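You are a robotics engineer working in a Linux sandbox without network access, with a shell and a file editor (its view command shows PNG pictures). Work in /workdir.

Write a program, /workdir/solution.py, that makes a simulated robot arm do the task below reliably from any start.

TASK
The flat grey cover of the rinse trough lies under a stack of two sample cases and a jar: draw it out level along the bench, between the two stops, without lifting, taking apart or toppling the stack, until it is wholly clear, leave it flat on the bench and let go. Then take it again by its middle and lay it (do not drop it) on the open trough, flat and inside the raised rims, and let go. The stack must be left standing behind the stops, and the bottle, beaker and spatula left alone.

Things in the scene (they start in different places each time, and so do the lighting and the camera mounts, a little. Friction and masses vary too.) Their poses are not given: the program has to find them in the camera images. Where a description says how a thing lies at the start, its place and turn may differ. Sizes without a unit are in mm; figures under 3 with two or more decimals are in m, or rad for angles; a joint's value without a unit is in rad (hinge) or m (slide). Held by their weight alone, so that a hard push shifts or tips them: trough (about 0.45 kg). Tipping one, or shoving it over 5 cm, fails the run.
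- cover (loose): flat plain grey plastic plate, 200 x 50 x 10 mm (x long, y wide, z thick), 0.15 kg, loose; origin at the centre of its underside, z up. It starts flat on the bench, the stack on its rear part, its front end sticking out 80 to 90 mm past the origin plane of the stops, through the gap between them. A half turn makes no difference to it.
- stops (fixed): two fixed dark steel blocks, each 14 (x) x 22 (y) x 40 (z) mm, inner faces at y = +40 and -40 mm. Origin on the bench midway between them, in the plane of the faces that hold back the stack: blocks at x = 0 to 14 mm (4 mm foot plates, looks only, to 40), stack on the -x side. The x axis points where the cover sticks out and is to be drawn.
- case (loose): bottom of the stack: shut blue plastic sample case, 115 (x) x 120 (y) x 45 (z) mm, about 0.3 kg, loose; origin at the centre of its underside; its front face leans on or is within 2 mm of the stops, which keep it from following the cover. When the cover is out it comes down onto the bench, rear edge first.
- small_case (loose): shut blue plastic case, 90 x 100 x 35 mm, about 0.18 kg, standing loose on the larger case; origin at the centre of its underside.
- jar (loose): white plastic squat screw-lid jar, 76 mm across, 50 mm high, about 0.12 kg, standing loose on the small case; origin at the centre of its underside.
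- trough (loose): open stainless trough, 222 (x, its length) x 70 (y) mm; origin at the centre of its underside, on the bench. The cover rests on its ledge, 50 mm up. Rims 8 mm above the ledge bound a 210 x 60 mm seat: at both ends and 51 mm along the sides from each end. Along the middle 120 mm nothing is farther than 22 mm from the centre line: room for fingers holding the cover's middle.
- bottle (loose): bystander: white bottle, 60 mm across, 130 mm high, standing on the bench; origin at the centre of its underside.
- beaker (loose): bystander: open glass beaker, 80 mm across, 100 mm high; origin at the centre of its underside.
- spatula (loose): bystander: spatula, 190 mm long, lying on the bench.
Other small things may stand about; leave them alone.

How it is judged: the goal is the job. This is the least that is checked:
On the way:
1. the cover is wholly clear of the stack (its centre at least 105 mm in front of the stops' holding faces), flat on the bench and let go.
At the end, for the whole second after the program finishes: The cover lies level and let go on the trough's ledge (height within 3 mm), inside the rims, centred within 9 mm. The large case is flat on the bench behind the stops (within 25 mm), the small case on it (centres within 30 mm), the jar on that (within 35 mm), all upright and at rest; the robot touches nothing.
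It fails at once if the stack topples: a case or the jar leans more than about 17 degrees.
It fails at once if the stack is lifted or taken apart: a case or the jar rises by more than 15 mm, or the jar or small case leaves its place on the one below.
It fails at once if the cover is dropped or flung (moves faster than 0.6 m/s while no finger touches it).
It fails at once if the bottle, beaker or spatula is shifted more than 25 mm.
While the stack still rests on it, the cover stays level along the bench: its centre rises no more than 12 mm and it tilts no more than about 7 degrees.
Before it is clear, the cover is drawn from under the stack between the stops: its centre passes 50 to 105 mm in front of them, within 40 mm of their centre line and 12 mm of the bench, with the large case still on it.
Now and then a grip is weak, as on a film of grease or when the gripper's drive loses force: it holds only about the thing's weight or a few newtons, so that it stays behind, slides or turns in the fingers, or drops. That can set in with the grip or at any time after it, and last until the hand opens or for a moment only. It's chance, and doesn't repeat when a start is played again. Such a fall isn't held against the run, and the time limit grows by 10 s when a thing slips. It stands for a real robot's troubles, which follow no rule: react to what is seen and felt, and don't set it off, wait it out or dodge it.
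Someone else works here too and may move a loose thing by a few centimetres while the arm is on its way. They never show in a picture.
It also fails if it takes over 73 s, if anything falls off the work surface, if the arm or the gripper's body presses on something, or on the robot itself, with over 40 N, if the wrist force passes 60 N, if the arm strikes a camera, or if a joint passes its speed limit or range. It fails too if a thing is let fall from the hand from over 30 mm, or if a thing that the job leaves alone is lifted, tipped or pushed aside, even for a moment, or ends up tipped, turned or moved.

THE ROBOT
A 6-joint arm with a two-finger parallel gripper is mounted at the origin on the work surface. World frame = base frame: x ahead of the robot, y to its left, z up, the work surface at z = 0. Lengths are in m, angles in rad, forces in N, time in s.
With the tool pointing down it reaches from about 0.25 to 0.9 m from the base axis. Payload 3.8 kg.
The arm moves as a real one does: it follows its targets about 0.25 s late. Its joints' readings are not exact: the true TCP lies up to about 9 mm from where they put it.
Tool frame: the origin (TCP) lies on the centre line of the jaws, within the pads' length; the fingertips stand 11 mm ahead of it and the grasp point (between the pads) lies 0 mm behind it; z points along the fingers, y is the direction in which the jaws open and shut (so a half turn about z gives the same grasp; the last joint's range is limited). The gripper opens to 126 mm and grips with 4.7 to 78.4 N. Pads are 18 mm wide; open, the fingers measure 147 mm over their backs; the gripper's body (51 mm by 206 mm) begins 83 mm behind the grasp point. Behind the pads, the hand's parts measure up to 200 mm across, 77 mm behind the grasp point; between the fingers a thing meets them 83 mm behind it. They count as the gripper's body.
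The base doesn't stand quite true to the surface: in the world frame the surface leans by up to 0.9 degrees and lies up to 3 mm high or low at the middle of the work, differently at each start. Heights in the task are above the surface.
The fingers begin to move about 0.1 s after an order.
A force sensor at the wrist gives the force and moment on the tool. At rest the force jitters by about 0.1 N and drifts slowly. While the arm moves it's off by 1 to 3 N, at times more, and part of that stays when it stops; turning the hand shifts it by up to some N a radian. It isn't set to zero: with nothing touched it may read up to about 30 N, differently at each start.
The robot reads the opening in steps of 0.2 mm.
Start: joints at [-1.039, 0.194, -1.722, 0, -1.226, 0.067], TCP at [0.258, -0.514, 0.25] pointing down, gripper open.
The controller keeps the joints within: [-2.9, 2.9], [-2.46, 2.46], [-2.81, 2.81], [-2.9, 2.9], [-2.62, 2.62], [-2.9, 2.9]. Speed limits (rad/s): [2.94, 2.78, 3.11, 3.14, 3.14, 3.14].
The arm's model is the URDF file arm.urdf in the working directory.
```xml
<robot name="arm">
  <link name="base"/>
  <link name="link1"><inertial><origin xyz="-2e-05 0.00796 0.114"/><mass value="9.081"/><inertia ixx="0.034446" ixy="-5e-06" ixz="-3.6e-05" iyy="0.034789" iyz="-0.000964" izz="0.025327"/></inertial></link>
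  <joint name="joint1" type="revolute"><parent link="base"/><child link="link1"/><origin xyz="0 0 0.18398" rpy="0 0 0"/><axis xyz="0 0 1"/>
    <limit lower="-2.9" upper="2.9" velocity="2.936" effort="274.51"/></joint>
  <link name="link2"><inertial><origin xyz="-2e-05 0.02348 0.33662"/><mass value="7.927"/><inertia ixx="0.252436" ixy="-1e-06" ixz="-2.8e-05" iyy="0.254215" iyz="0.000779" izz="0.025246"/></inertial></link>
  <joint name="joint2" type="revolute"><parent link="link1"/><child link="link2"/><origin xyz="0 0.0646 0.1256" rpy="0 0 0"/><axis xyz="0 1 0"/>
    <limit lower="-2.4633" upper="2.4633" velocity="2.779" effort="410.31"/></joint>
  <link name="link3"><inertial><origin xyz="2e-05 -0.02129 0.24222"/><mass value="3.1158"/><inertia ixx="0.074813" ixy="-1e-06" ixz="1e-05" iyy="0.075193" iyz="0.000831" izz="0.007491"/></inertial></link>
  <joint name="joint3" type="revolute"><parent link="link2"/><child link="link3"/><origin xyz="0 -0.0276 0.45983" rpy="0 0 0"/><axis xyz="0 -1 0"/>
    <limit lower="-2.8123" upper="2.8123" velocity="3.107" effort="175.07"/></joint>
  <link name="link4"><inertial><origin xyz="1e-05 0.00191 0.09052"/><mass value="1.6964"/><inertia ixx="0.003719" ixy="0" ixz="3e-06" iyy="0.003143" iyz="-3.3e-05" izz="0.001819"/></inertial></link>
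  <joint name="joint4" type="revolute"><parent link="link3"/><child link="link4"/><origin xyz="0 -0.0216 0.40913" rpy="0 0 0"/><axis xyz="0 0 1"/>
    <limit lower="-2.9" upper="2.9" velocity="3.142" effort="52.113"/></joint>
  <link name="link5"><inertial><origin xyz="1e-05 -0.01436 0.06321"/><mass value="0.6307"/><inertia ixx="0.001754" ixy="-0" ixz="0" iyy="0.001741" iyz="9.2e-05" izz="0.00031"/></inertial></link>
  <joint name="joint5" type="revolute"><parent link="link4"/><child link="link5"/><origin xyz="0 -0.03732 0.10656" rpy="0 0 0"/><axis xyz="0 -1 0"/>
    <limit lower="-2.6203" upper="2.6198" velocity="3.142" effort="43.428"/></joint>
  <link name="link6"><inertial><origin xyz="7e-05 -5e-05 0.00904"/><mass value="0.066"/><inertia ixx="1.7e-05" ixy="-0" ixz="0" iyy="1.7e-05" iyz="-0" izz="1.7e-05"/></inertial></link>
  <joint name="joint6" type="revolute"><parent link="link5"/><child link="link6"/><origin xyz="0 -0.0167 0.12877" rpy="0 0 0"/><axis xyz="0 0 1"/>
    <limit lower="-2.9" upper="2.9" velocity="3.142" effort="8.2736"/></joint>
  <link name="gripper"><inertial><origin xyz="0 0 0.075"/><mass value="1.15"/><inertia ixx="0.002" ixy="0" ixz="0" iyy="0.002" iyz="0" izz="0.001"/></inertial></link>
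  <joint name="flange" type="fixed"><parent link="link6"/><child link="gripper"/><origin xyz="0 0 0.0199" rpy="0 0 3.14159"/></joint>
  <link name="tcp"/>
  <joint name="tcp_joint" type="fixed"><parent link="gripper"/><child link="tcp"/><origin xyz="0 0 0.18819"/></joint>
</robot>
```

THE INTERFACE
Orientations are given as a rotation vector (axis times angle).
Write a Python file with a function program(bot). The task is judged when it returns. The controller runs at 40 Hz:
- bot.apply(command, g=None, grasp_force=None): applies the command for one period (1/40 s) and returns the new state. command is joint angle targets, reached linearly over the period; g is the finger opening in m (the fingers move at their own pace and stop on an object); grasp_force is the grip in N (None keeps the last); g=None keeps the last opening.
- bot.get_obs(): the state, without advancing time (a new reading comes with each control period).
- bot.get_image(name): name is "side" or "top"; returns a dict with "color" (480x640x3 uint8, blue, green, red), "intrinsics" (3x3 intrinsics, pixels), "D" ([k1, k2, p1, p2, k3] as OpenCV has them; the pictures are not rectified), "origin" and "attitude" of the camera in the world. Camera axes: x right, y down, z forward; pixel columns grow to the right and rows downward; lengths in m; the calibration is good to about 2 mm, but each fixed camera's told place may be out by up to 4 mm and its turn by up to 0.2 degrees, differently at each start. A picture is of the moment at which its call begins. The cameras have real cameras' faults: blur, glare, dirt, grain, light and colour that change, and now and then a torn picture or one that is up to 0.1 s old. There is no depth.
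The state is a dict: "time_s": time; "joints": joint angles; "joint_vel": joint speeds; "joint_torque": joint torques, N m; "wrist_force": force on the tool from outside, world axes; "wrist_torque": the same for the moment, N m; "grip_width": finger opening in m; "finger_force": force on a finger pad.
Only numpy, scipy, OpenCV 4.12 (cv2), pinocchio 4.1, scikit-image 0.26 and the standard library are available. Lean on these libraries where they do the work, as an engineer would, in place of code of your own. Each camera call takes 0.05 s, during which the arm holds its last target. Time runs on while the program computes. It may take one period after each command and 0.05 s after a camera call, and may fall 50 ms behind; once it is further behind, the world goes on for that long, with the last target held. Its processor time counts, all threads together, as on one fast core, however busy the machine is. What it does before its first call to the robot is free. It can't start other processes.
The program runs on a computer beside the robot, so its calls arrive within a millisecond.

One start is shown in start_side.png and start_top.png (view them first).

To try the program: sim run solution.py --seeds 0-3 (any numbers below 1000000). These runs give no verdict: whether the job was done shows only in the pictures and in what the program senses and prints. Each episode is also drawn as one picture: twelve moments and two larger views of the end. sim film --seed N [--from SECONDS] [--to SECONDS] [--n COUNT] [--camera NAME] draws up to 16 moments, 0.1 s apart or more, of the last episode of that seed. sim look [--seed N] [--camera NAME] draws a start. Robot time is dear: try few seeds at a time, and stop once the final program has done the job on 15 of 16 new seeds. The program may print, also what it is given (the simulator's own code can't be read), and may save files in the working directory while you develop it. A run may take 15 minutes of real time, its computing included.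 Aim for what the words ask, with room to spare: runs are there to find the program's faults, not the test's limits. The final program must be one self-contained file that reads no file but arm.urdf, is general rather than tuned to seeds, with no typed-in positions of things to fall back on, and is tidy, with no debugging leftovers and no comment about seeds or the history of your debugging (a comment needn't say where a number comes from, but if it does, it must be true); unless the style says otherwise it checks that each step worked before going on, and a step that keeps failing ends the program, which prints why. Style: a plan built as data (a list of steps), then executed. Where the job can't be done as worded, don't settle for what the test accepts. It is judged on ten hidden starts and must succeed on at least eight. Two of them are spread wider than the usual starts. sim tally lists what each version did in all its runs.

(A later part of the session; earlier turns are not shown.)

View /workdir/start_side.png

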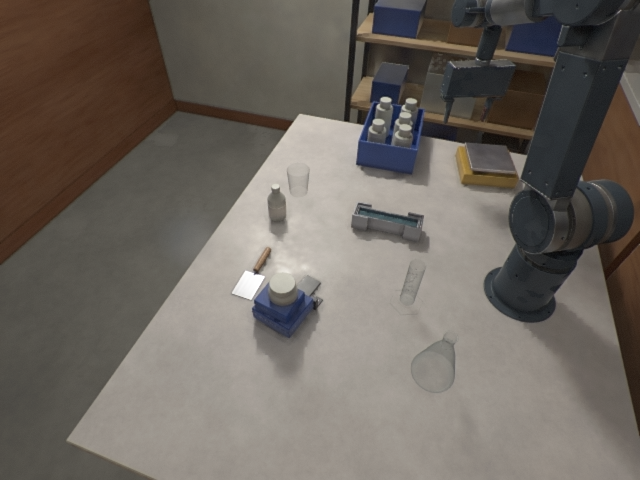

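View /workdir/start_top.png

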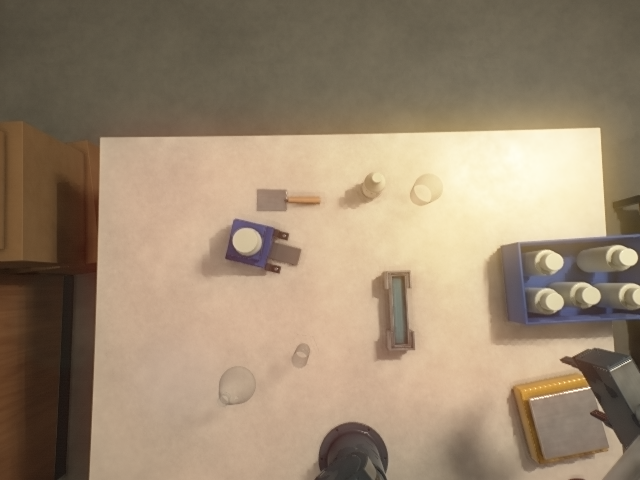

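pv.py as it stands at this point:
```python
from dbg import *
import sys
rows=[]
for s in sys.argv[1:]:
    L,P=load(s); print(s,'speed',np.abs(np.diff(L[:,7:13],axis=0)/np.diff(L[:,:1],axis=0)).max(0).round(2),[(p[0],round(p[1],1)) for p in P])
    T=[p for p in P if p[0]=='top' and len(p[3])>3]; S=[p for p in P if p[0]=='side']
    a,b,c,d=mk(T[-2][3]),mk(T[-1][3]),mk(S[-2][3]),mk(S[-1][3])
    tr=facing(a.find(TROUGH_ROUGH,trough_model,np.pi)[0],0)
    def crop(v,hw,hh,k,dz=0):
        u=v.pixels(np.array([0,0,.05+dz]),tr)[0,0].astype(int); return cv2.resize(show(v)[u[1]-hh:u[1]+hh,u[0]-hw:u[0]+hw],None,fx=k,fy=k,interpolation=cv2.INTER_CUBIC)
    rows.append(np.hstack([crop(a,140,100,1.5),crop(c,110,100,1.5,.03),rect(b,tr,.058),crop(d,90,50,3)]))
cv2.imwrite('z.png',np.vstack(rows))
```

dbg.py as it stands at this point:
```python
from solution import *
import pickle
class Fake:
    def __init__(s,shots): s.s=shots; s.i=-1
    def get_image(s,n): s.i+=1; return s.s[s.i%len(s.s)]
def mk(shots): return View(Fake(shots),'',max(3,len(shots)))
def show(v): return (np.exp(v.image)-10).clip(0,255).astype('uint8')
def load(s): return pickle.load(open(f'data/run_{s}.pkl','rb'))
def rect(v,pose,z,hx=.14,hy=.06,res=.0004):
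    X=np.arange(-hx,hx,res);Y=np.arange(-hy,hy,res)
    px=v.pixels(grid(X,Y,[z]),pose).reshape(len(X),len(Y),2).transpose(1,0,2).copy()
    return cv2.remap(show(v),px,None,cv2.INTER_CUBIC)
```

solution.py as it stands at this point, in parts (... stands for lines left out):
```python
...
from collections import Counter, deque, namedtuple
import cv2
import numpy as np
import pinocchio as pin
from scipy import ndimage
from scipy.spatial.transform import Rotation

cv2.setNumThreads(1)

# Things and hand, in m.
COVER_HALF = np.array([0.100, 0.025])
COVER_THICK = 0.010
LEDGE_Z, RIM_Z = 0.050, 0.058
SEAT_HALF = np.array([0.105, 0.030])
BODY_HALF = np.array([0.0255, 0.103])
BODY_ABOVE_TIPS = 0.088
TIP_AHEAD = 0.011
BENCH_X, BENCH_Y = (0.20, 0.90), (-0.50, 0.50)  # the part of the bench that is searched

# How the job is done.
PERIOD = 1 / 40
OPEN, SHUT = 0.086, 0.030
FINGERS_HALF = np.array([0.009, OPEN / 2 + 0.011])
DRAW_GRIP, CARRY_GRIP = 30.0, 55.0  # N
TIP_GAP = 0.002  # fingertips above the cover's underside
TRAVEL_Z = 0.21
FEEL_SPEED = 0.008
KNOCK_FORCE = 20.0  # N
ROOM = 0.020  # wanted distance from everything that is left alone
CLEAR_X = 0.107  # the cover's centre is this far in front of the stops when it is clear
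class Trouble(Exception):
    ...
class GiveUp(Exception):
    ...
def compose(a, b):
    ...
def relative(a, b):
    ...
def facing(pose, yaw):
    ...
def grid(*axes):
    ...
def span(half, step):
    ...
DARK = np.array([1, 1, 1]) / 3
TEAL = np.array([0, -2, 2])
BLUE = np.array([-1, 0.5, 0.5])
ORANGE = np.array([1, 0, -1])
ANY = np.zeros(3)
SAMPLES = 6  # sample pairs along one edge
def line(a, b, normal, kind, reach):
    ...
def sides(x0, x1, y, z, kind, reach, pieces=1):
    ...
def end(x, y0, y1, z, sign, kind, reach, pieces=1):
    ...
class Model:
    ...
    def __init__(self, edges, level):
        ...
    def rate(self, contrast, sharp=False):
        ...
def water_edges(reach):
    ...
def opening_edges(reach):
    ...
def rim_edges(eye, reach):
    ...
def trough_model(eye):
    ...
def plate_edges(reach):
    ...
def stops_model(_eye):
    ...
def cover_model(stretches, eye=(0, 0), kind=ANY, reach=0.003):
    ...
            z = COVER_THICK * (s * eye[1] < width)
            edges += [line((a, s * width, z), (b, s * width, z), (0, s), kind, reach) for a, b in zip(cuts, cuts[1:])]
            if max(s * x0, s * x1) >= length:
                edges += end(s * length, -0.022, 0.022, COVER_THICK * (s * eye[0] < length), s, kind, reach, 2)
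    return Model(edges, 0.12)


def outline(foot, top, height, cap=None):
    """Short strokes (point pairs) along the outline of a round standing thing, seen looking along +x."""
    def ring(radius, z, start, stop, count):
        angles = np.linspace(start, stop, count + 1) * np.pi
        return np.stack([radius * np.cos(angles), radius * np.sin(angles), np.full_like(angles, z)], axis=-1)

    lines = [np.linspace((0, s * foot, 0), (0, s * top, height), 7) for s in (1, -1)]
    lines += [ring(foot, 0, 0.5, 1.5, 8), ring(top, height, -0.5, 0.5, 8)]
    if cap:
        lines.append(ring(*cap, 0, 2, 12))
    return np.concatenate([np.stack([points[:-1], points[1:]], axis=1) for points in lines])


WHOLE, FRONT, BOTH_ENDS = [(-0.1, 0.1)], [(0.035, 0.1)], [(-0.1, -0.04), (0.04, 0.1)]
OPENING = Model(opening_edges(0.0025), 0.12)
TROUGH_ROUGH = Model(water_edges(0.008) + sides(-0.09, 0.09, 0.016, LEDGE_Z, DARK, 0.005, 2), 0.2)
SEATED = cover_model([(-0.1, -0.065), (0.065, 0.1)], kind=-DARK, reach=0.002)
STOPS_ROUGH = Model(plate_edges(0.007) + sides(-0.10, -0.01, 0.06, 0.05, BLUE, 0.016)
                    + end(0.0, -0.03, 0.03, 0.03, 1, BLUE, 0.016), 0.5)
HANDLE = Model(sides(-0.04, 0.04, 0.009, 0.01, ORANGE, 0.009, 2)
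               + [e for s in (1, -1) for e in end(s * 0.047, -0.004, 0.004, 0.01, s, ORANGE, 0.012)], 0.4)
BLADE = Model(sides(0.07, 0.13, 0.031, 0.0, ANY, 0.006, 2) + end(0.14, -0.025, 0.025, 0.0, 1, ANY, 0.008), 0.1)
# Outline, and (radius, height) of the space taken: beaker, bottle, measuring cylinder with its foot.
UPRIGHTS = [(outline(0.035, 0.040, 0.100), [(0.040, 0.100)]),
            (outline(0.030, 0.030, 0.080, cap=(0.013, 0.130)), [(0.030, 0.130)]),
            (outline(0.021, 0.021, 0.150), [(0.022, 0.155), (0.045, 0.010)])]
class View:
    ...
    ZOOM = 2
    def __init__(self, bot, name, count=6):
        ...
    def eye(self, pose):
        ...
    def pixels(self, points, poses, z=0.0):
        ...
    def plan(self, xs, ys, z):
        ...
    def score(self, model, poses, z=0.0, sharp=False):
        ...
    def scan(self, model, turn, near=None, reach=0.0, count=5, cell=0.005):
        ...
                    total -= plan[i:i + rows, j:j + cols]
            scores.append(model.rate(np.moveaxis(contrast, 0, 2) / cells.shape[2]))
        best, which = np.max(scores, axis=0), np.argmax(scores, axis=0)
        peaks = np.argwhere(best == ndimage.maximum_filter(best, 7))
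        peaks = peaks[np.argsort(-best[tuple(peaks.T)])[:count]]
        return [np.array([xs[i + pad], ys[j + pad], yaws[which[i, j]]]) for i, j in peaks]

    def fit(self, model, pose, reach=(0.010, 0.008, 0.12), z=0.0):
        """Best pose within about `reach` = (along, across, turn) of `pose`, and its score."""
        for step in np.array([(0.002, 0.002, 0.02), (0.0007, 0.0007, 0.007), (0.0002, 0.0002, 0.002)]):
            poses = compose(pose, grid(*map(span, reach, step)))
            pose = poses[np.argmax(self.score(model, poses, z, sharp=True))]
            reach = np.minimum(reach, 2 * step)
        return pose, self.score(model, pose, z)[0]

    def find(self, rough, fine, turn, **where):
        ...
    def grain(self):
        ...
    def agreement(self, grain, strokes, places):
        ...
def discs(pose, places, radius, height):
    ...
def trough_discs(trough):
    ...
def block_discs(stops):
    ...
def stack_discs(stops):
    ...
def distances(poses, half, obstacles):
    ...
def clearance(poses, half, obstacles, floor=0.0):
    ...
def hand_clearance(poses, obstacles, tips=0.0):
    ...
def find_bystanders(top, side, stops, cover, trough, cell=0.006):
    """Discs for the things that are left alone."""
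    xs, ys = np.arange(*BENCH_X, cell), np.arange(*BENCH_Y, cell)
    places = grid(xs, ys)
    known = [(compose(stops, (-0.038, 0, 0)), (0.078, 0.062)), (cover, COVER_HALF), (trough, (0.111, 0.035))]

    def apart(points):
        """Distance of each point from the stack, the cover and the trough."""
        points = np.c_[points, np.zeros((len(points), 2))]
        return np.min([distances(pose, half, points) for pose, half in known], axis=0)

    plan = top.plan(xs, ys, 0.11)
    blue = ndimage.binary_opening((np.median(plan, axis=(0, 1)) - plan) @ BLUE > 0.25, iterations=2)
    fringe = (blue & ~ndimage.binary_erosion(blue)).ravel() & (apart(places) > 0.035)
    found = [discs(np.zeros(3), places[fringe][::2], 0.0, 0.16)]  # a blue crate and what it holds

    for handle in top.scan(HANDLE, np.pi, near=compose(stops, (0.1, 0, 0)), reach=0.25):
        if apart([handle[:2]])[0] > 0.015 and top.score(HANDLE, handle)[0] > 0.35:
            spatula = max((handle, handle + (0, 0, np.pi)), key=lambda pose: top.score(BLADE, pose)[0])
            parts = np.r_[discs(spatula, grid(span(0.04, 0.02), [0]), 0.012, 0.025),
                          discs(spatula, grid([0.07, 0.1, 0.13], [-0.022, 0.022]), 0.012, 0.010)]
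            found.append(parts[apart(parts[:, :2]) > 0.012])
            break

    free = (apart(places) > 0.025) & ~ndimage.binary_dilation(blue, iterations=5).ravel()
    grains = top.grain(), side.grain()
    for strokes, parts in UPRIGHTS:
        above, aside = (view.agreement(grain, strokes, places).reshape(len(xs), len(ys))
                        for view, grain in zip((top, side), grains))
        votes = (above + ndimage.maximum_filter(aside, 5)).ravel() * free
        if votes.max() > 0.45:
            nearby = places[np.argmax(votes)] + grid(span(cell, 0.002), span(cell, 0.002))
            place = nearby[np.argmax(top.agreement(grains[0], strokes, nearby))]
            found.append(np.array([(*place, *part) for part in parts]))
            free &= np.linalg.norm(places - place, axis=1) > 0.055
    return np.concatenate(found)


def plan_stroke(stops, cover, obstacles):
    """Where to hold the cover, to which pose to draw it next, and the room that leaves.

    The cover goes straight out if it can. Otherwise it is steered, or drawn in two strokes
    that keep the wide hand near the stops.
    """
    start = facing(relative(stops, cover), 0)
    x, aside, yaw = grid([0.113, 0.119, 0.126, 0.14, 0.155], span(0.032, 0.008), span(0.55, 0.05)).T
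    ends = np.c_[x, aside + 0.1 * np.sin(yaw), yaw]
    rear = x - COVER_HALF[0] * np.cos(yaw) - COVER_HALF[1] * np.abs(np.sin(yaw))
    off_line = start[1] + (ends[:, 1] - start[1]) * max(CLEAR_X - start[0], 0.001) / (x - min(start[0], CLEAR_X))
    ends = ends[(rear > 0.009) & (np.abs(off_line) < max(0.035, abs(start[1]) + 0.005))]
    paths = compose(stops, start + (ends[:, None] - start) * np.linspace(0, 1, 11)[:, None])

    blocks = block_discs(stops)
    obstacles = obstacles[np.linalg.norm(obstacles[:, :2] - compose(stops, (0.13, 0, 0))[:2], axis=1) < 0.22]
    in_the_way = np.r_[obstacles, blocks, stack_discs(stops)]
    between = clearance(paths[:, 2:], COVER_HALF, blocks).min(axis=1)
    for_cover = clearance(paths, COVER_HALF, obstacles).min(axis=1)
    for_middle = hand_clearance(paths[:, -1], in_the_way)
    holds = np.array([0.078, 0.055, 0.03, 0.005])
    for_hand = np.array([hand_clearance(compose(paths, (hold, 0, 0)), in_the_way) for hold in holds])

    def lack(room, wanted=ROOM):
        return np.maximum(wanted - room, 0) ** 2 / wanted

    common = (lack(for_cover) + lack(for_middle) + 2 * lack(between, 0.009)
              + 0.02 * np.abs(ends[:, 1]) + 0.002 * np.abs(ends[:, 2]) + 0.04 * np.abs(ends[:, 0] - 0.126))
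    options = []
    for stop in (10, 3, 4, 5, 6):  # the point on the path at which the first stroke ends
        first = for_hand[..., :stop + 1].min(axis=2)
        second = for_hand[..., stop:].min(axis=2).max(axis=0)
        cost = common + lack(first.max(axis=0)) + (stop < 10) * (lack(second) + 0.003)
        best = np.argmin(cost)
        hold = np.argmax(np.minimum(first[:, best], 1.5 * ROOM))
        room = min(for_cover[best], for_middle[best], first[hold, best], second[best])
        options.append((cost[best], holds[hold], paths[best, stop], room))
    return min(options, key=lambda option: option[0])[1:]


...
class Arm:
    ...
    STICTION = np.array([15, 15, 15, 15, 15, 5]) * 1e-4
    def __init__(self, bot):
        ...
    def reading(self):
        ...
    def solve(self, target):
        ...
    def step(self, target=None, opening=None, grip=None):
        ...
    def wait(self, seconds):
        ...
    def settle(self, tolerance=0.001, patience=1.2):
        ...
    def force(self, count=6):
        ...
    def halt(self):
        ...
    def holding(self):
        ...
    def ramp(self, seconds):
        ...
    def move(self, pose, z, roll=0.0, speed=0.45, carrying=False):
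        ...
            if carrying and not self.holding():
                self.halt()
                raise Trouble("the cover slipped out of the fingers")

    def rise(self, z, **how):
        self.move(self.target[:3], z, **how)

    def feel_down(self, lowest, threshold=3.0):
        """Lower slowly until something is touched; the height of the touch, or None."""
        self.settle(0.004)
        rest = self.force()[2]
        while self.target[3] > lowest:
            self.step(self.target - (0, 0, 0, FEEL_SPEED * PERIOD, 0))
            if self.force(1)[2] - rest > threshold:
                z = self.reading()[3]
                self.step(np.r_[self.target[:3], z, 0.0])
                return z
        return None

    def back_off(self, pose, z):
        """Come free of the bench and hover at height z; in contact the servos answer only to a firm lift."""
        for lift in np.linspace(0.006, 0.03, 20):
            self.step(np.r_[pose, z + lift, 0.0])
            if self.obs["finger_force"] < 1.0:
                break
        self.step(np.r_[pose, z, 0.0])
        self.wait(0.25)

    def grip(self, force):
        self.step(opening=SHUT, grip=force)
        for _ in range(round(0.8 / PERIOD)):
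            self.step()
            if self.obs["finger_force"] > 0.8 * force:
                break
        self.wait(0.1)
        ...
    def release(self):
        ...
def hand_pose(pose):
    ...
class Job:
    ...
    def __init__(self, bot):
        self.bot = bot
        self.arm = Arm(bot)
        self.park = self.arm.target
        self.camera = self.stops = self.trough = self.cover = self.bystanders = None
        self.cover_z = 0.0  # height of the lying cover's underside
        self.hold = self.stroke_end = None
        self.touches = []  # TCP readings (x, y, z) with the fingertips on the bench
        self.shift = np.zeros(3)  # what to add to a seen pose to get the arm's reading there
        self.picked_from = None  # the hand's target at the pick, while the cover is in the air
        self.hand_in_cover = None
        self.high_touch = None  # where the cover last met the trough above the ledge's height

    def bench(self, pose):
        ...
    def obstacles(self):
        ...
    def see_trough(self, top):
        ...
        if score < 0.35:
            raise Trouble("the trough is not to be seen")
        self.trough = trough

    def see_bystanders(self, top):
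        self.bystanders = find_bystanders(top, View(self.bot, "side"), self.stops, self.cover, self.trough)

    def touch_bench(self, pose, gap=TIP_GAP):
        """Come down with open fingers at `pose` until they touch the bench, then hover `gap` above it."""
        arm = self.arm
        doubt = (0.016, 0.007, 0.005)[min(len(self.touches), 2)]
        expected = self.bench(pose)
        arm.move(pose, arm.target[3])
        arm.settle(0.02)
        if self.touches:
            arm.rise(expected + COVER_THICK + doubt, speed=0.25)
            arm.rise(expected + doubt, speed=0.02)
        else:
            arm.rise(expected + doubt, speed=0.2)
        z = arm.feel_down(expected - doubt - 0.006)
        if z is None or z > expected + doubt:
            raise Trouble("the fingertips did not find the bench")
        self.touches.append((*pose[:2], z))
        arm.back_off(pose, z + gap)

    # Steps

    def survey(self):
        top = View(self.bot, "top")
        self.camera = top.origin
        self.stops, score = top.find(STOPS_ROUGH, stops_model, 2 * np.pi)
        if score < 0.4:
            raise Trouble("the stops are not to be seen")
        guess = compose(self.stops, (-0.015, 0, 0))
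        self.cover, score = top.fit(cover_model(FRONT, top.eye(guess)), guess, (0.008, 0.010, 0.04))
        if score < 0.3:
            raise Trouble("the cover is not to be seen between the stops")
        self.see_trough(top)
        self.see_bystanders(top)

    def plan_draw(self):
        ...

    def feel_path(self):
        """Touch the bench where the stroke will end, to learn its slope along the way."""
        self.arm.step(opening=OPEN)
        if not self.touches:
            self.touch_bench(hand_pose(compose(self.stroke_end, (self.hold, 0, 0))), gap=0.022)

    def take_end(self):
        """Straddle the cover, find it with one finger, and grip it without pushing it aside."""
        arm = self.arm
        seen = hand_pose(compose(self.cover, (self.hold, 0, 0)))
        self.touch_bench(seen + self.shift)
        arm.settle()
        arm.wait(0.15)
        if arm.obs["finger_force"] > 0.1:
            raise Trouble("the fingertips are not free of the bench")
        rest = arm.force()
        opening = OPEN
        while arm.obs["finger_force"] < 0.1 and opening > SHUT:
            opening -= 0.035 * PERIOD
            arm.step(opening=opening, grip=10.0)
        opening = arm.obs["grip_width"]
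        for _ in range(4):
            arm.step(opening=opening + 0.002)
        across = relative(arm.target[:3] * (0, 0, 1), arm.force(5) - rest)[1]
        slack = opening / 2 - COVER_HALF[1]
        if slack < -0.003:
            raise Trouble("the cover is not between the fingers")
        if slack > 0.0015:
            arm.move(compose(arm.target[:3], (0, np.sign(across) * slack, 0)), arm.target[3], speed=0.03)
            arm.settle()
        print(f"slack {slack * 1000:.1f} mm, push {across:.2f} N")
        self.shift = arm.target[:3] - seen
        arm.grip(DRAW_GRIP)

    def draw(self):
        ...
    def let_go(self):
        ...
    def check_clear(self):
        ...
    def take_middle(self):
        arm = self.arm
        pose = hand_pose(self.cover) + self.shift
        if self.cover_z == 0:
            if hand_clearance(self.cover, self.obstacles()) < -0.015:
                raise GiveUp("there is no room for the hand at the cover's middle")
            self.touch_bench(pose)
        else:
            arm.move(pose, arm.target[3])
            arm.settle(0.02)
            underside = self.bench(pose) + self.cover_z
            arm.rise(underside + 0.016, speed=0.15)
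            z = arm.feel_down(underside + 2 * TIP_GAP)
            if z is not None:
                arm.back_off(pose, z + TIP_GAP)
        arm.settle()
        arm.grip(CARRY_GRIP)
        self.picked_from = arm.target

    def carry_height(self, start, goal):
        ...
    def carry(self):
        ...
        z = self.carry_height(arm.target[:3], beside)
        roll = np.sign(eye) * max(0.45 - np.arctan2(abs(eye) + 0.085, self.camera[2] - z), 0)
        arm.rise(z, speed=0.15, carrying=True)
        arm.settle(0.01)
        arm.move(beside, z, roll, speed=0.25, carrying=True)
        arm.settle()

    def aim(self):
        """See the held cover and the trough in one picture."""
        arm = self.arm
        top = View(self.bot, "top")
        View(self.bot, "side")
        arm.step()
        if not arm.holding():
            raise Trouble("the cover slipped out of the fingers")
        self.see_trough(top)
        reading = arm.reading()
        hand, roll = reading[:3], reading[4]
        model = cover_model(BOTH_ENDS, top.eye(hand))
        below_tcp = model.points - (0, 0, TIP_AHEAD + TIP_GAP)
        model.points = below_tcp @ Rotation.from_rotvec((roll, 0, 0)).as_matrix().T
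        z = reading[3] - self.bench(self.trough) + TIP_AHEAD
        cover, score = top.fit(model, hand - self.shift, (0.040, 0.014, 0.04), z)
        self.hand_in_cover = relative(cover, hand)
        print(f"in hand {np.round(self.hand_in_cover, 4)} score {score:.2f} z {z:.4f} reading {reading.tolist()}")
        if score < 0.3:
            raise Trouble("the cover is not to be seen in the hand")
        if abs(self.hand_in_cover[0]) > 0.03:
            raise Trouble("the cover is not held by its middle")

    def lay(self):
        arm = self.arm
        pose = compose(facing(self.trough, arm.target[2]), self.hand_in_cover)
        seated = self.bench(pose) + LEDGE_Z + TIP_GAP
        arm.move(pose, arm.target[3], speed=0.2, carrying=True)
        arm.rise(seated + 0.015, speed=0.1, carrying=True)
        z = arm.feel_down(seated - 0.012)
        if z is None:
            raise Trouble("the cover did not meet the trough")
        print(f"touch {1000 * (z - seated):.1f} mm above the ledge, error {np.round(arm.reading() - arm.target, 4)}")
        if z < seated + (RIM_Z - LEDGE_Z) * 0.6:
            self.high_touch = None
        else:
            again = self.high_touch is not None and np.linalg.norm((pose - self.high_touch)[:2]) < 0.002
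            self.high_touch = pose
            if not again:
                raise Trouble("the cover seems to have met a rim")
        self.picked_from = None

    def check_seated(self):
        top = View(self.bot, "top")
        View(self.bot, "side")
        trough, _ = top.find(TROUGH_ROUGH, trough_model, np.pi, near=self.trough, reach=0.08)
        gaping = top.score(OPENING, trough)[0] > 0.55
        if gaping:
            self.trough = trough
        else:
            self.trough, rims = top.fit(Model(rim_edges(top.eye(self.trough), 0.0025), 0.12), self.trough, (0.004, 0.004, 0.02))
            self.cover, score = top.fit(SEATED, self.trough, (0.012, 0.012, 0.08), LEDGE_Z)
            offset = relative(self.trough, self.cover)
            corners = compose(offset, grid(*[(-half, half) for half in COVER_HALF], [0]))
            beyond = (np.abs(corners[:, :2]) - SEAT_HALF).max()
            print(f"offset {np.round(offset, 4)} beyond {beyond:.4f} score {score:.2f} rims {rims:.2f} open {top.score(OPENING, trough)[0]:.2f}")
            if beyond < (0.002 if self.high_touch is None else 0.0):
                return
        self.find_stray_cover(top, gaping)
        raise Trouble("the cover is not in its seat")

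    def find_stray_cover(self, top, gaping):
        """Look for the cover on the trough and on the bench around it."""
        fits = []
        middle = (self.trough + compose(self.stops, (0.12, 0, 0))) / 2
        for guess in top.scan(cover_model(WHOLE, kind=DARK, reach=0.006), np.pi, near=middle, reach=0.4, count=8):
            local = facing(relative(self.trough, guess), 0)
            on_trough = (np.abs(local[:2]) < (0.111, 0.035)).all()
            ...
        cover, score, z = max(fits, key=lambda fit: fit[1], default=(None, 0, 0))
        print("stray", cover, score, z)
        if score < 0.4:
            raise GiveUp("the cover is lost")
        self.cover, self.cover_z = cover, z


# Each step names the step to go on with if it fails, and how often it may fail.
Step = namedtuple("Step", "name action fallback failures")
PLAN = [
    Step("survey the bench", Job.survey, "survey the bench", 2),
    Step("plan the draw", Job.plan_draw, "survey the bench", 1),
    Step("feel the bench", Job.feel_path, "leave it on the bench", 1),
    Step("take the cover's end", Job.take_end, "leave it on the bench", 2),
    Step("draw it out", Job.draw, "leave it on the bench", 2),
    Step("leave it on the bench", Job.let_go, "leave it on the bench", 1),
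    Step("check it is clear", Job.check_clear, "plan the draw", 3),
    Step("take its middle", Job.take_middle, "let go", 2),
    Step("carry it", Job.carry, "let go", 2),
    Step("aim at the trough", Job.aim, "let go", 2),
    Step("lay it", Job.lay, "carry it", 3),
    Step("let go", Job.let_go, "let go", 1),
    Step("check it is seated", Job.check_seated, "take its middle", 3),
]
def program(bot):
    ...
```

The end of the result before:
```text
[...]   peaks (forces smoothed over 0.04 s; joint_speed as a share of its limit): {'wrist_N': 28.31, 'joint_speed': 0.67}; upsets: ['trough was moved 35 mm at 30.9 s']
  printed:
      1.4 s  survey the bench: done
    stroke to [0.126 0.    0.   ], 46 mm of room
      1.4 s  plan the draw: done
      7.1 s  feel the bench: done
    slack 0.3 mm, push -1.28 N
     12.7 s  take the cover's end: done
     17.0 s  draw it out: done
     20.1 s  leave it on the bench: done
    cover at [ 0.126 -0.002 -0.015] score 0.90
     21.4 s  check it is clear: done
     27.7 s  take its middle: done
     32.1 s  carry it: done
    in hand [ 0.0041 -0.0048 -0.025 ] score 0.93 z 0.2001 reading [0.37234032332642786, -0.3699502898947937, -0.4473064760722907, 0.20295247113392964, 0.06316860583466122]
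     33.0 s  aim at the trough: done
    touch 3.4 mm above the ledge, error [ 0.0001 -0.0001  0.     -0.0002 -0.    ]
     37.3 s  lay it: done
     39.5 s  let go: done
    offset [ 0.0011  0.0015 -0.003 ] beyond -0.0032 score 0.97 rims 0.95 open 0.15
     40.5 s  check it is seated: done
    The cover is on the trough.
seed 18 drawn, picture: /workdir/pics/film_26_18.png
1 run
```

```bash
cd /workdir; python3 pv.py 1 12 15 18
```

View /workdir/z.png

```text
1 speed [1.37 0.51 0.54 0.09 0.6  1.97] [('top', 0.0), ('side', 1.2), ('top', 20.9), ('side', 22.1), ('top', 33.1), ('side', 33.4), ('top', 41.7), ('side', 42.0)]
12 speed [1.69 0.66 0.68 0.18 0.75 2.21] [('top', 0.0), ('side', 1.0), ('top', 21.9), ('side', 22.9), ('top', 34.1), ('side', 34.5), ('top', 41.3), ('side', 41.7)]
15 speed [1.34 0.56 0.5  0.33 0.76 2.44] [('top', 0.0), ('side', 1.0), ('top', 19.4), ('side', 20.5), ('top', 35.6), ('side', 36.4), ('top', 48.2), ('side', 48.5), ('top', 56.3), ('side', 56.6)]
18 speed [1.43 0.6  0.6  0.11 0.81 2.12] [('top', 0.0), ('side', 0.9), ('top', 20.1), ('side', 20.9), ('top', 32.1), ('side', 32.4), ('top', 39.5), ('side', 39.8)]
```

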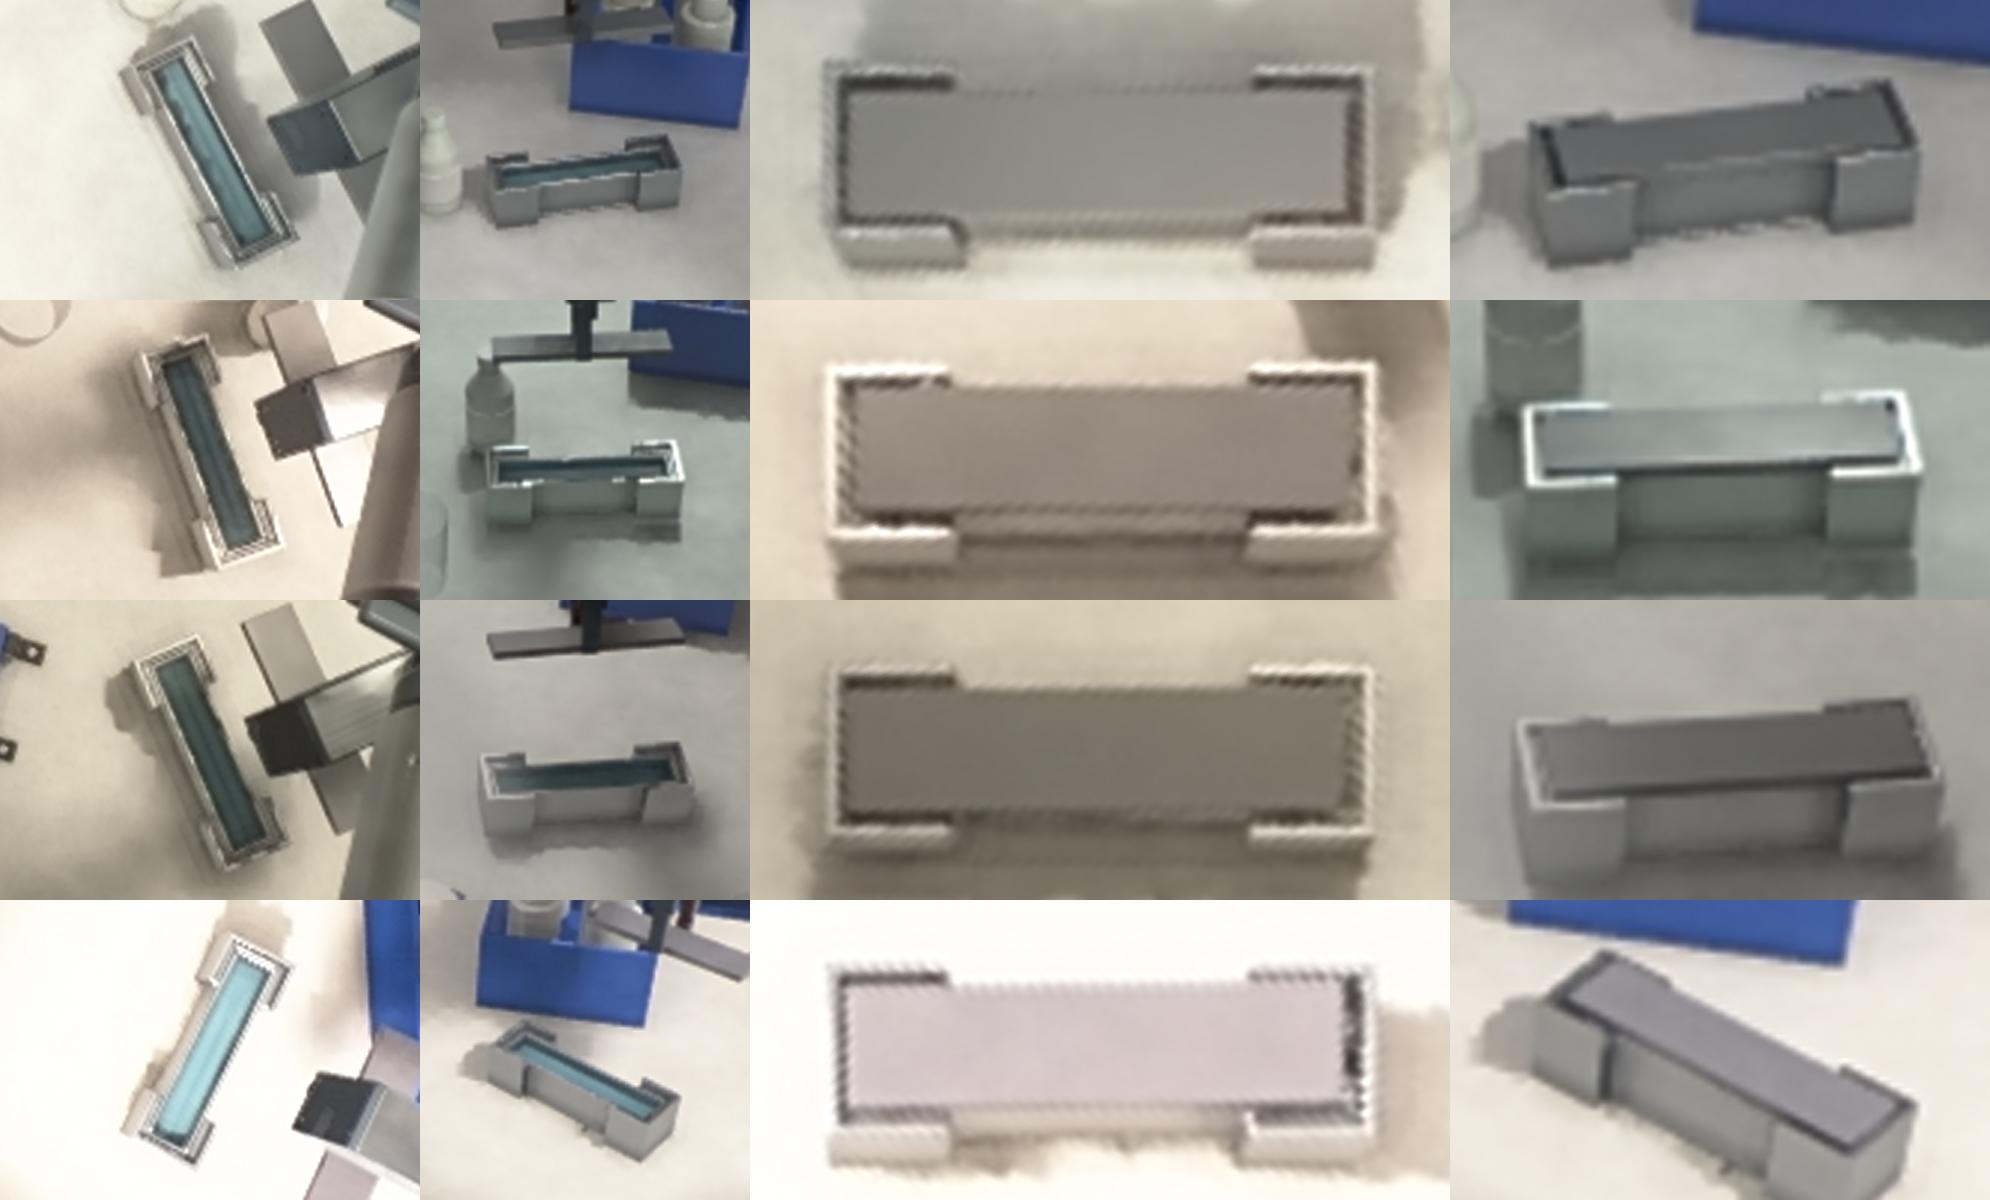

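```bash
cd /workdir; cat > t9.py <<'E'
from dbg import *
import sys,re
np.set_printoptions(precision=2,suppress=True,linewidth=200)
def probe(x,y,r):
    e=sides(-.085,.085,y-r,.06,ANY,r,4)+[k for s in (1,-1) for k in end(s*(x-r),-.014,.014,.06,s,ANY,r)]
    return [Model([k],1.0) for k in e]
for s in sys.argv[1:]:
    L,P=load(s); T=[p for p in P if p[0]=='top' and len(p[3])>3]; S=[p for p in P if p[0]=='side']
    a,b,c=mk(T[-2][3]),mk(T[-1][3]),mk(S[-2][3]); tr,sc=a.find(TROUGH_ROUGH,trough_model,np.pi); tr=facing(tr,0)
    R=Model(rim_edges(b.eye(tr),.0025),.12); p,r=b.fit(R,tr,(.004,.004,.02)); p2,r2=b.fit(R,tr,(.04,.04,.16))
    print(s,'open find %.2f'%sc,'covered find %.2f'%b.find(TROUGH_ROUGH,trough_model,np.pi,near=tr,reach=.08)[1],'rims',relative(tr,p)*1000,r,relative(tr,p2)*1000,r2,'OPEN',a.score(OPENING,tr),b.score(OPENING,p))
    for d in ((0,0),(0,.004),(0,-.004),(.004,0),(-.004,0),(0,.008),(0,-.008),(.008,0),(-.008,0)): print('%.2f'%max(b.score(m,compose(p,(*d,0)))[0] for m in probe(.093,.018,.003)),end=' ')
    print()
    try: m=re.findall(r'in hand \[(.*?)\] score \S+ z (\S+) reading (.*)',open(f'data/out_{s}.txt').read())[-1]
    except: continue
    ih=np.array(m[0].split(),float); z=float(m[1]); rd=np.array(eval(m[2])); cov=compose(rd[:3],relative(ih,np.zeros(3)))
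    for v in (a,c):
      o=[]
      for pitch in span(.3,.05):
        mo=cover_model(BOTH_ENDS,v.eye(cov)); mo.points=(mo.points-(0,0,.013))@Rotation.from_euler('yx',(pitch,rd[4])).as_matrix().T
        f,sc=v.fit(mo,cov,(.012,.016,0),z); o.append(v.score(mo,f,z,sharp=True)[0])
      print('  ',np.array(o))
E
python3 t9.py 3 1 12 15 18
```

```text
3 open find 0.94 covered find 0.40 rims [ 0.4 -0.2 -3. ] 0.906122 [ 0.4 -0.2 -3. ] 0.906122 OPEN [0.98] [0.05]
0.01 0.06 0.01 0.04 0.01 0.41 0.35 0.44 0.40 
   [0.97 1.06 1.14 1.3  1.38 1.56 1.7  1.55 1.48 1.32 1.11 1.14 1.2 ]
   [0.37 0.41 0.49 0.71 0.7  0.75 1.04 0.93 0.81 0.58 0.66 0.69 0.48]
1 open find 0.94 covered find 0.26 rims [-0.   0.5  0. ] 0.93859714 [-0.   0.5  0. ] 0.93859714 OPEN [0.98] [-0.14]
0.01 0.02 0.05 0.09 0.01 0.22 0.37 0.42 0.26 
   [1.15 1.21 1.24 1.29 1.28 1.46 1.55 1.49 1.3  1.27 1.22 1.16 1.14]
   [0.48 0.61 0.68 0.89 1.   0.95 1.3  1.02 0.79 0.8  0.77 0.64 0.55]
12 open find 0.92 covered find 0.32 rims [ 0.2 -0.5 -5. ] 0.979227 [ 0.2 -0.5 -5. ] 0.979227 OPEN [1.] [-0.22]
0.01 0.05 0.03 0.01 0.06 0.42 0.31 0.14 0.01 
   [0.89 0.94 0.97 1.13 1.21 1.3  1.47 1.34 1.47 1.27 0.95 0.93 0.86]
   [0.71 0.83 0.91 0.99 1.08 1.3  1.52 1.4  1.17 0.89 0.79 0.83 0.79]
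15 open find 0.94 covered find 0.31 rims [ 0.2 -0.2  2. ] 0.8774278 [ 0.2 -0.2  2. ] 0.8774278 OPEN [1.] [-0.11]
0.01 0.03 0.02 0.05 0.01 0.38 0.40 0.01 0.13 
   [0.87 0.89 0.97 1.13 1.29 1.49 1.63 1.47 1.29 1.17 1.04 0.98 0.89]
   [0.45 0.57 0.8  0.81 0.87 1.45 1.69 1.43 1.05 0.84 0.86 0.8  0.66]
18 open find 0.85 covered find 0.14 rims [-0.7 -0.4 -2. ] 0.9471081 [-0.7 -0.4 -2. ] 0.9471081 OPEN [0.95] [-0.31]
0.02 0.23 0.01 0.18 0.03 0.32 0.16 0.59 0.25 
   [0.92 1.04 1.15 1.14 1.22 1.32 1.46 1.33 1.23 1.12 0.96 0.85 0.82]
   [0.81 0.88 0.91 0.96 0.9  1.02 1.13 0.97 0.83 0.8  0.91 0.86 0.97]
```

```bash
cd /workdir; python3 - <<'E'
s=open('solution.py').read()
def rep(a,b):
    global s
    assert a in s,a
    s=s.replace(a,b)
def between(a,b,new):
    global s
    i=s.index(a); j=s.index(b,i); s=s[:i]+new+s[j:]
between("SEATED = ","STOPS_ROUGH =",'''# A seated cover hides this border wherever in the seat it lies, so no edge may show on it.
SEAT_BORDER = [Model([edge], 1.0) for edge in sides(-0.085, 0.085, 0.015, 0.06, ANY, 0.003, 4)
               + end(0.09, -0.014, 0.014, 0.06, 1, ANY, 0.003) + end(-0.09, -0.014, 0.014, 0.06, -1, ANY, 0.003)]
COVER_INSIDE = Model(sides(-0.09, 0.09, 0.013, COVER_THICK, ANY, 0.006, 4) + sides(-0.09, 0.09, 0.004, COVER_THICK, ANY, 0.006, 4), 0.1)
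''')
rep("SEAT_HALF = np.array([0.105, 0.030])\n","")
rep('''def outline(foot''','''def held_cover_model(eye, roll, pitch=0.0):
    """The ends of the cover in the hand, with the origin at the TCP."""
    model = cover_model(BOTH_ENDS, eye)
    model.points = (model.points - (0, 0, TIP_AHEAD + TIP_GAP)) @ Rotation.from_euler("yx", (pitch, roll)).as_matrix().T
    return model


def outline(foot''')
between("    plan = top.plan(xs, ys, 0.11)","    fringe =",'''    plans = [top.plan(xs, ys, z) for z in (0.0, 0.11)]
    at_foot, at_top = ((np.median(plan, axis=(0, 1)) - plan) @ BLUE > 0.25 for plan in plans)
    blue = ndimage.binary_opening(at_foot & at_top, iterations=2)
''')
rep("ndimage.binary_dilation(blue, iterations=5)","ndimage.binary_dilation(blue, iterations=6)")
# arm
between("    def feel_down","    def grip(",'''    def feel_down(self, lowest, threshold=3.0):
        """Lower slowly until something is touched; the height of the touch, or None."""
        self.settle(0.004)
        self.unloaded = self.force()[2]
        while self.target[3] > lowest:
            self.step(self.target - (0, 0, 0, FEEL_SPEED * PERIOD, 0))
            if self.force(1)[2] - self.unloaded > threshold:
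                z = self.reading()[3]
                self.step(np.r_[self.target[:3], z, 0.0])
                return z
        return None

    def back_off(self, gap):
        """Come free of what was touched and hover `gap` above it; in contact the servos need a firm lift."""
        touched = self.target
        for lift in np.linspace(0.008, 0.032, 20):
            self.step(touched + (0, 0, 0, lift, 0))
            if self.force(1)[2] - self.unloaded < 2.0:
                break
        self.step(touched + (0, 0, 0, gap, 0))
        self.wait(0.25)

''')
rep('''maxlen=6)
''','''maxlen=6)
        self.unloaded = self.force()[2]
''')
between("    def touch_bench","    # Steps",'''    def touch_bench(self, pose, gap=TIP_GAP):
        """Come down with open fingers at `pose` until they touch the bench, then hover `gap` above it."""
        arm = self.arm
        doubt = 0.007 if self.touches else 0.016
        expected = self.bench(pose)
        arm.move(pose, arm.target[3])
        arm.settle(0.02)
        arm.rise(expected + max(doubt, COVER_THICK + 0.003), speed=0.22)
        z = arm.feel_down(expected - doubt - 0.006)
        if z is None:
            raise Trouble("the fingertips did not find the bench")
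        arm.back_off(gap)
        if z > expected + doubt:
            raise Trouble("the fingertips came down on something")
        self.touches.append((*pose[:2], z))

    def touch_seat(self, pose):
        """Lower the held cover at `pose`; by how much it stops above the ledge's expected height."""
        arm = self.arm
        seated = self.bench(pose) + LEDGE_Z + TIP_GAP
        arm.move(pose, arm.target[3], speed=0.2, carrying=True)
        arm.rise(seated + 0.015, speed=0.12, carrying=True)
        z = arm.feel_down(seated - 0.012)
        if z is None or not arm.holding():
            raise Trouble("the cover did not meet the trough")
        return z - seated

''')
between('''        """Touch the bench where the stroke''',"    def take_end",'''        """Touch the bench far along the stroke, but well away from the trough, to learn its slope."""
        self.arm.step(opening=OPEN)
        poses = compose(np.linspace(self.cover, self.stroke_end, 10), (self.hold, 0, 0))
        poses = poses[clearance(poses, FINGERS_HALF, trough_discs(self.trough)) > 0.045]
        if not self.touches and len(poses) and np.linalg.norm((poses[-1] - poses[0])[:2]) > 0.06:
            self.touch_bench(hand_pose(poses[-1]), gap=0.022)

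''')
rep('''            z = arm.feel_down(underside + 2 * TIP_GAP)
            if z is not None:
                arm.back_off(pose, z + TIP_GAP)
''','''            if arm.feel_down(underside + 2 * TIP_GAP) is not None:
                arm.back_off(TIP_GAP)
''')
rep("arm.rise(underside + 0.016, speed=0.15)","arm.rise(underside + 0.024, speed=0.15)")
rep('''        self.high_touch = None  # where the cover last met the trough above the ledge's height
''','''        self.met_rim = False
''')
between("    def aim(self)","# Each step names",'''    def aim(self):
        """See the held cover and the trough in one picture, and check that the cover is still level."""
        arm = self.arm
        top, side = View(self.bot, "top"), View(self.bot, "side", 4)
        self.see_trough(top)
        reading = arm.reading()
        hand, roll = reading[:3], reading[4]
        z = reading[3] - self.bench(self.trough) + TIP_AHEAD
        cover, score = top.fit(held_cover_model(top.eye(hand), roll), hand - self.shift, (0.040, 0.016, 0.04), z)
        self.hand_in_cover = relative(cover, hand)

        def match(view, pitch):
            model = held_cover_model(view.eye(hand), roll, pitch)
            pose, _ = view.fit(model, np.r_[cover[:2], hand[2]], (0.010, 0.014, 0.02), z, passes=2)
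            return view.score(model, pose, z, sharp=True)[0]

        level, *tilted = (match(top, pitch) + match(side, pitch) for pitch in (0, -0.5, -0.35, -0.22, -0.11, 0.11, 0.22, 0.35, 0.5))
        print(f"in hand {np.round(self.hand_in_cover, 4)} score {score:.2f} z {z:.4f} reading {reading.tolist()}")
        print(f"level {level:.2f} {np.round(tilted, 2)}")
        arm.step()
        if not arm.holding():
            raise Trouble("the cover slipped out of the fingers")
        if score < 0.3:
            raise Trouble("the cover is not to be seen in the hand")
        if max(tilted) > level + 0.1:
            raise Trouble("the cover has turned in the fingers")
        if abs(self.hand_in_cover[0]) > 0.025:
            raise Trouble("the cover is not held by its middle")

    def lay(self):
        """Lower the cover into the seat. If it stops high, aim again; if it still does, feel for a lower place."""
        arm = self.arm
        pose = compose(facing(self.trough, arm.target[2]), self.hand_in_cover)
        first = self.touch_seat(pose)
        print(f"touch {1000 * first:.1f} mm above the ledge")
        if first > 0.7 * (RIM_Z - LEDGE_Z):
            arm.back_off(0.005)
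            if not self.met_rim:
                self.met_rim = True
                raise Trouble("the cover seems to have met a rim")
            for along, across in ((1, 1), (-1, -1), (1, -1), (-1, 1), (0, 0)):
                height = self.touch_seat(compose(pose, (0.004 * along, 0.004 * across, 0)))
                if height < first - 0.004 or along == 0:
                    break
                arm.back_off(0.005)
        self.picked_from = None

    def check_seated(self):
        top = View(self.bot, "top")
        View(self.bot, "side")
        rims = Model(rim_edges(top.eye(self.trough), 0.0025), 0.12)
        self.trough, score = top.fit(rims, self.trough, (0.004, 0.004, 0.02))
        if score < 0.6:
            self.trough, score = top.fit(rims, self.trough, (0.04, 0.04, 0.2))
        gaping = top.score(OPENING, self.trough)[0]
        bare = max(top.score(edge, self.trough)[0] for edge in SEAT_BORDER)
        print(f"rims {score:.2f} gaping {gaping:.2f} bare {bare:.2f}")
        if gaping > 0.4 or bare > 0.27:
            self.cover, self.cover_z = find_stray_cover(top, self.stops, self.trough, gaping > 0.6)
            raise Trouble("the cover is not in its seat")


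''')
rep('''def plan_stroke(''','''def find_stray_cover(top, stops, trough, gaping):
    """Pose of the cover, lying on the bench or on the trough, and the height of its underside."""
    middle = (trough + compose(stops, (0.12, 0, 0))) / 2
    fits = []
    for guess in [trough] + top.scan(cover_model(WHOLE, reach=0.006), np.pi, near=middle, reach=0.4, count=16):
        local = facing(relative(trough, guess), 0)
        on_trough = (np.abs(local[:2]) < (0.111, 0.045)).all()
        z = LEDGE_Z * on_trough
        if guess is not trough:
            guess[:2] += (top.origin[:2] - guess[:2]) * z / top.origin[2]
        pose, score = top.fit(cover_model(WHOLE, top.eye(guess)), guess, (0.012, 0.012, 0.1), z)
        if on_trough:
            possible = not (gaping and abs(local[2]) < 0.15)
        else:
            possible = gaping and clearance(pose, COVER_HALF, np.r_[trough_discs(trough), stack_discs(stops)]) > -0.004
        fits.append((possible * (score - top.score(COVER_INSIDE, pose, z)[0]), pose, z))
    score, pose, z = max(fits, key=lambda fit: fit[0])
    print("stray", sorted(round(float(f[0]), 2) for f in fits)[-3:], pose, z)
    if score < 0.35:
        raise GiveUp("the cover is not to be found lying flat")
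    return pose, z


def plan_stroke(''')
rep("(0.010, 0.008, 0.12), z=0.0):","(0.010, 0.008, 0.12), z=0.0, passes=3):")
rep("(0.0002, 0.0002, 0.002)]):","(0.0002, 0.0002, 0.002)])[:passes]:")
rep('''            if hand_clearance(self.cover, self.obstacles()) < -0.015:
''','''            if (hand_clearance(self.cover, self.bystanders) < -0.015
                    or hand_clearance(self.cover, trough_discs(self.trough)) < 0.003):
''')
open('solution.py','w').write(s)
E
cat > t10.py <<'E'
from dbg import *
import sys,time
np.set_printoptions(precision=3,suppress=True,linewidth=200)
for s in sys.argv[1:]:
    L,P=load(s); T=[p for p in P if p[0]=='top' and len(p[3])>3]
    a=mk(T[0][3]); st=a.find(STOPS_ROUGH,stops_model,2*np.pi)[0]
    for k,g in ((-3,True),(-1,False)):
        v=mk(T[k][3]); tr=mk(T[k if g else -2][3]).find(TROUGH_ROUGH,trough_model,np.pi)[0]; t=time.process_time()
        try: p,z=find_stray_cover(v,st,tr,g); print('   ',s,facing(relative(st if g else tr,p),0),z,time.process_time()-t)
        except GiveUp: print('lost')
E
export OMP_NUM_THREADS=1 OPENBLAS_NUM_THREADS=1; python3 t10.py 3 1 12 15 18
```

```text
stray [0.11, 0.26, 0.78] [0.563 0.133 1.593] 0.0
    3 [ 0.124  0.002 -0.026] 0.0 0.8158893540000003
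stray [0.17, 0.84, 0.84] [ 0.529 -0.091  2.946] 0.05
    3 [-0.    -0.001 -0.026] 0.05 1.0127418929999994
stray [0.68, 0.71, 0.88] [0.617 0.079 1.796] 0.0
    1 [ 0.122  0.004 -0.044] 0.0 0.9101325379999992
stray [0.4, 0.68, 0.68] [ 0.542 -0.26   0.429] 0.05
    1 [-0.004  0.003 -0.005] 0.05 1.051088527000001
stray [0.06, 0.09, 0.89] [0.448 0.191 1.663] 0.0
    12 [0.123 0.02  0.289] 0.0 0.8360525209999992
stray [0.17, 0.77, 0.78] [ 0.599 -0.178  0.307] 0.05
    12 [ 0.005 -0.001 -0.037] 0.05 1.1618918049999998
stray [-0.0, 0.09, 0.87] [0.489 0.022 0.827] 0.0
    15 [ 0.112 -0.028 -0.47 ] 0.0 1.0405776109999998
stray [0.0, 0.83, 0.83] [ 0.487 -0.095  0.449] 0.05
    15 [-0.004 -0.001  0.031] 0.05 1.0386417590000008
stray [0.38, 0.64, 0.73] [0.442 0.081 1.309] 0.0
    18 [ 0.126 -0.002 -0.014] 0.0 0.8791461339999991
stray [-0.0, 0.74, 0.74] [ 0.433 -0.277  2.646] 0.05
    18 [ 0.005  0.002 -0.046] 0.05 0.930069538999998
```

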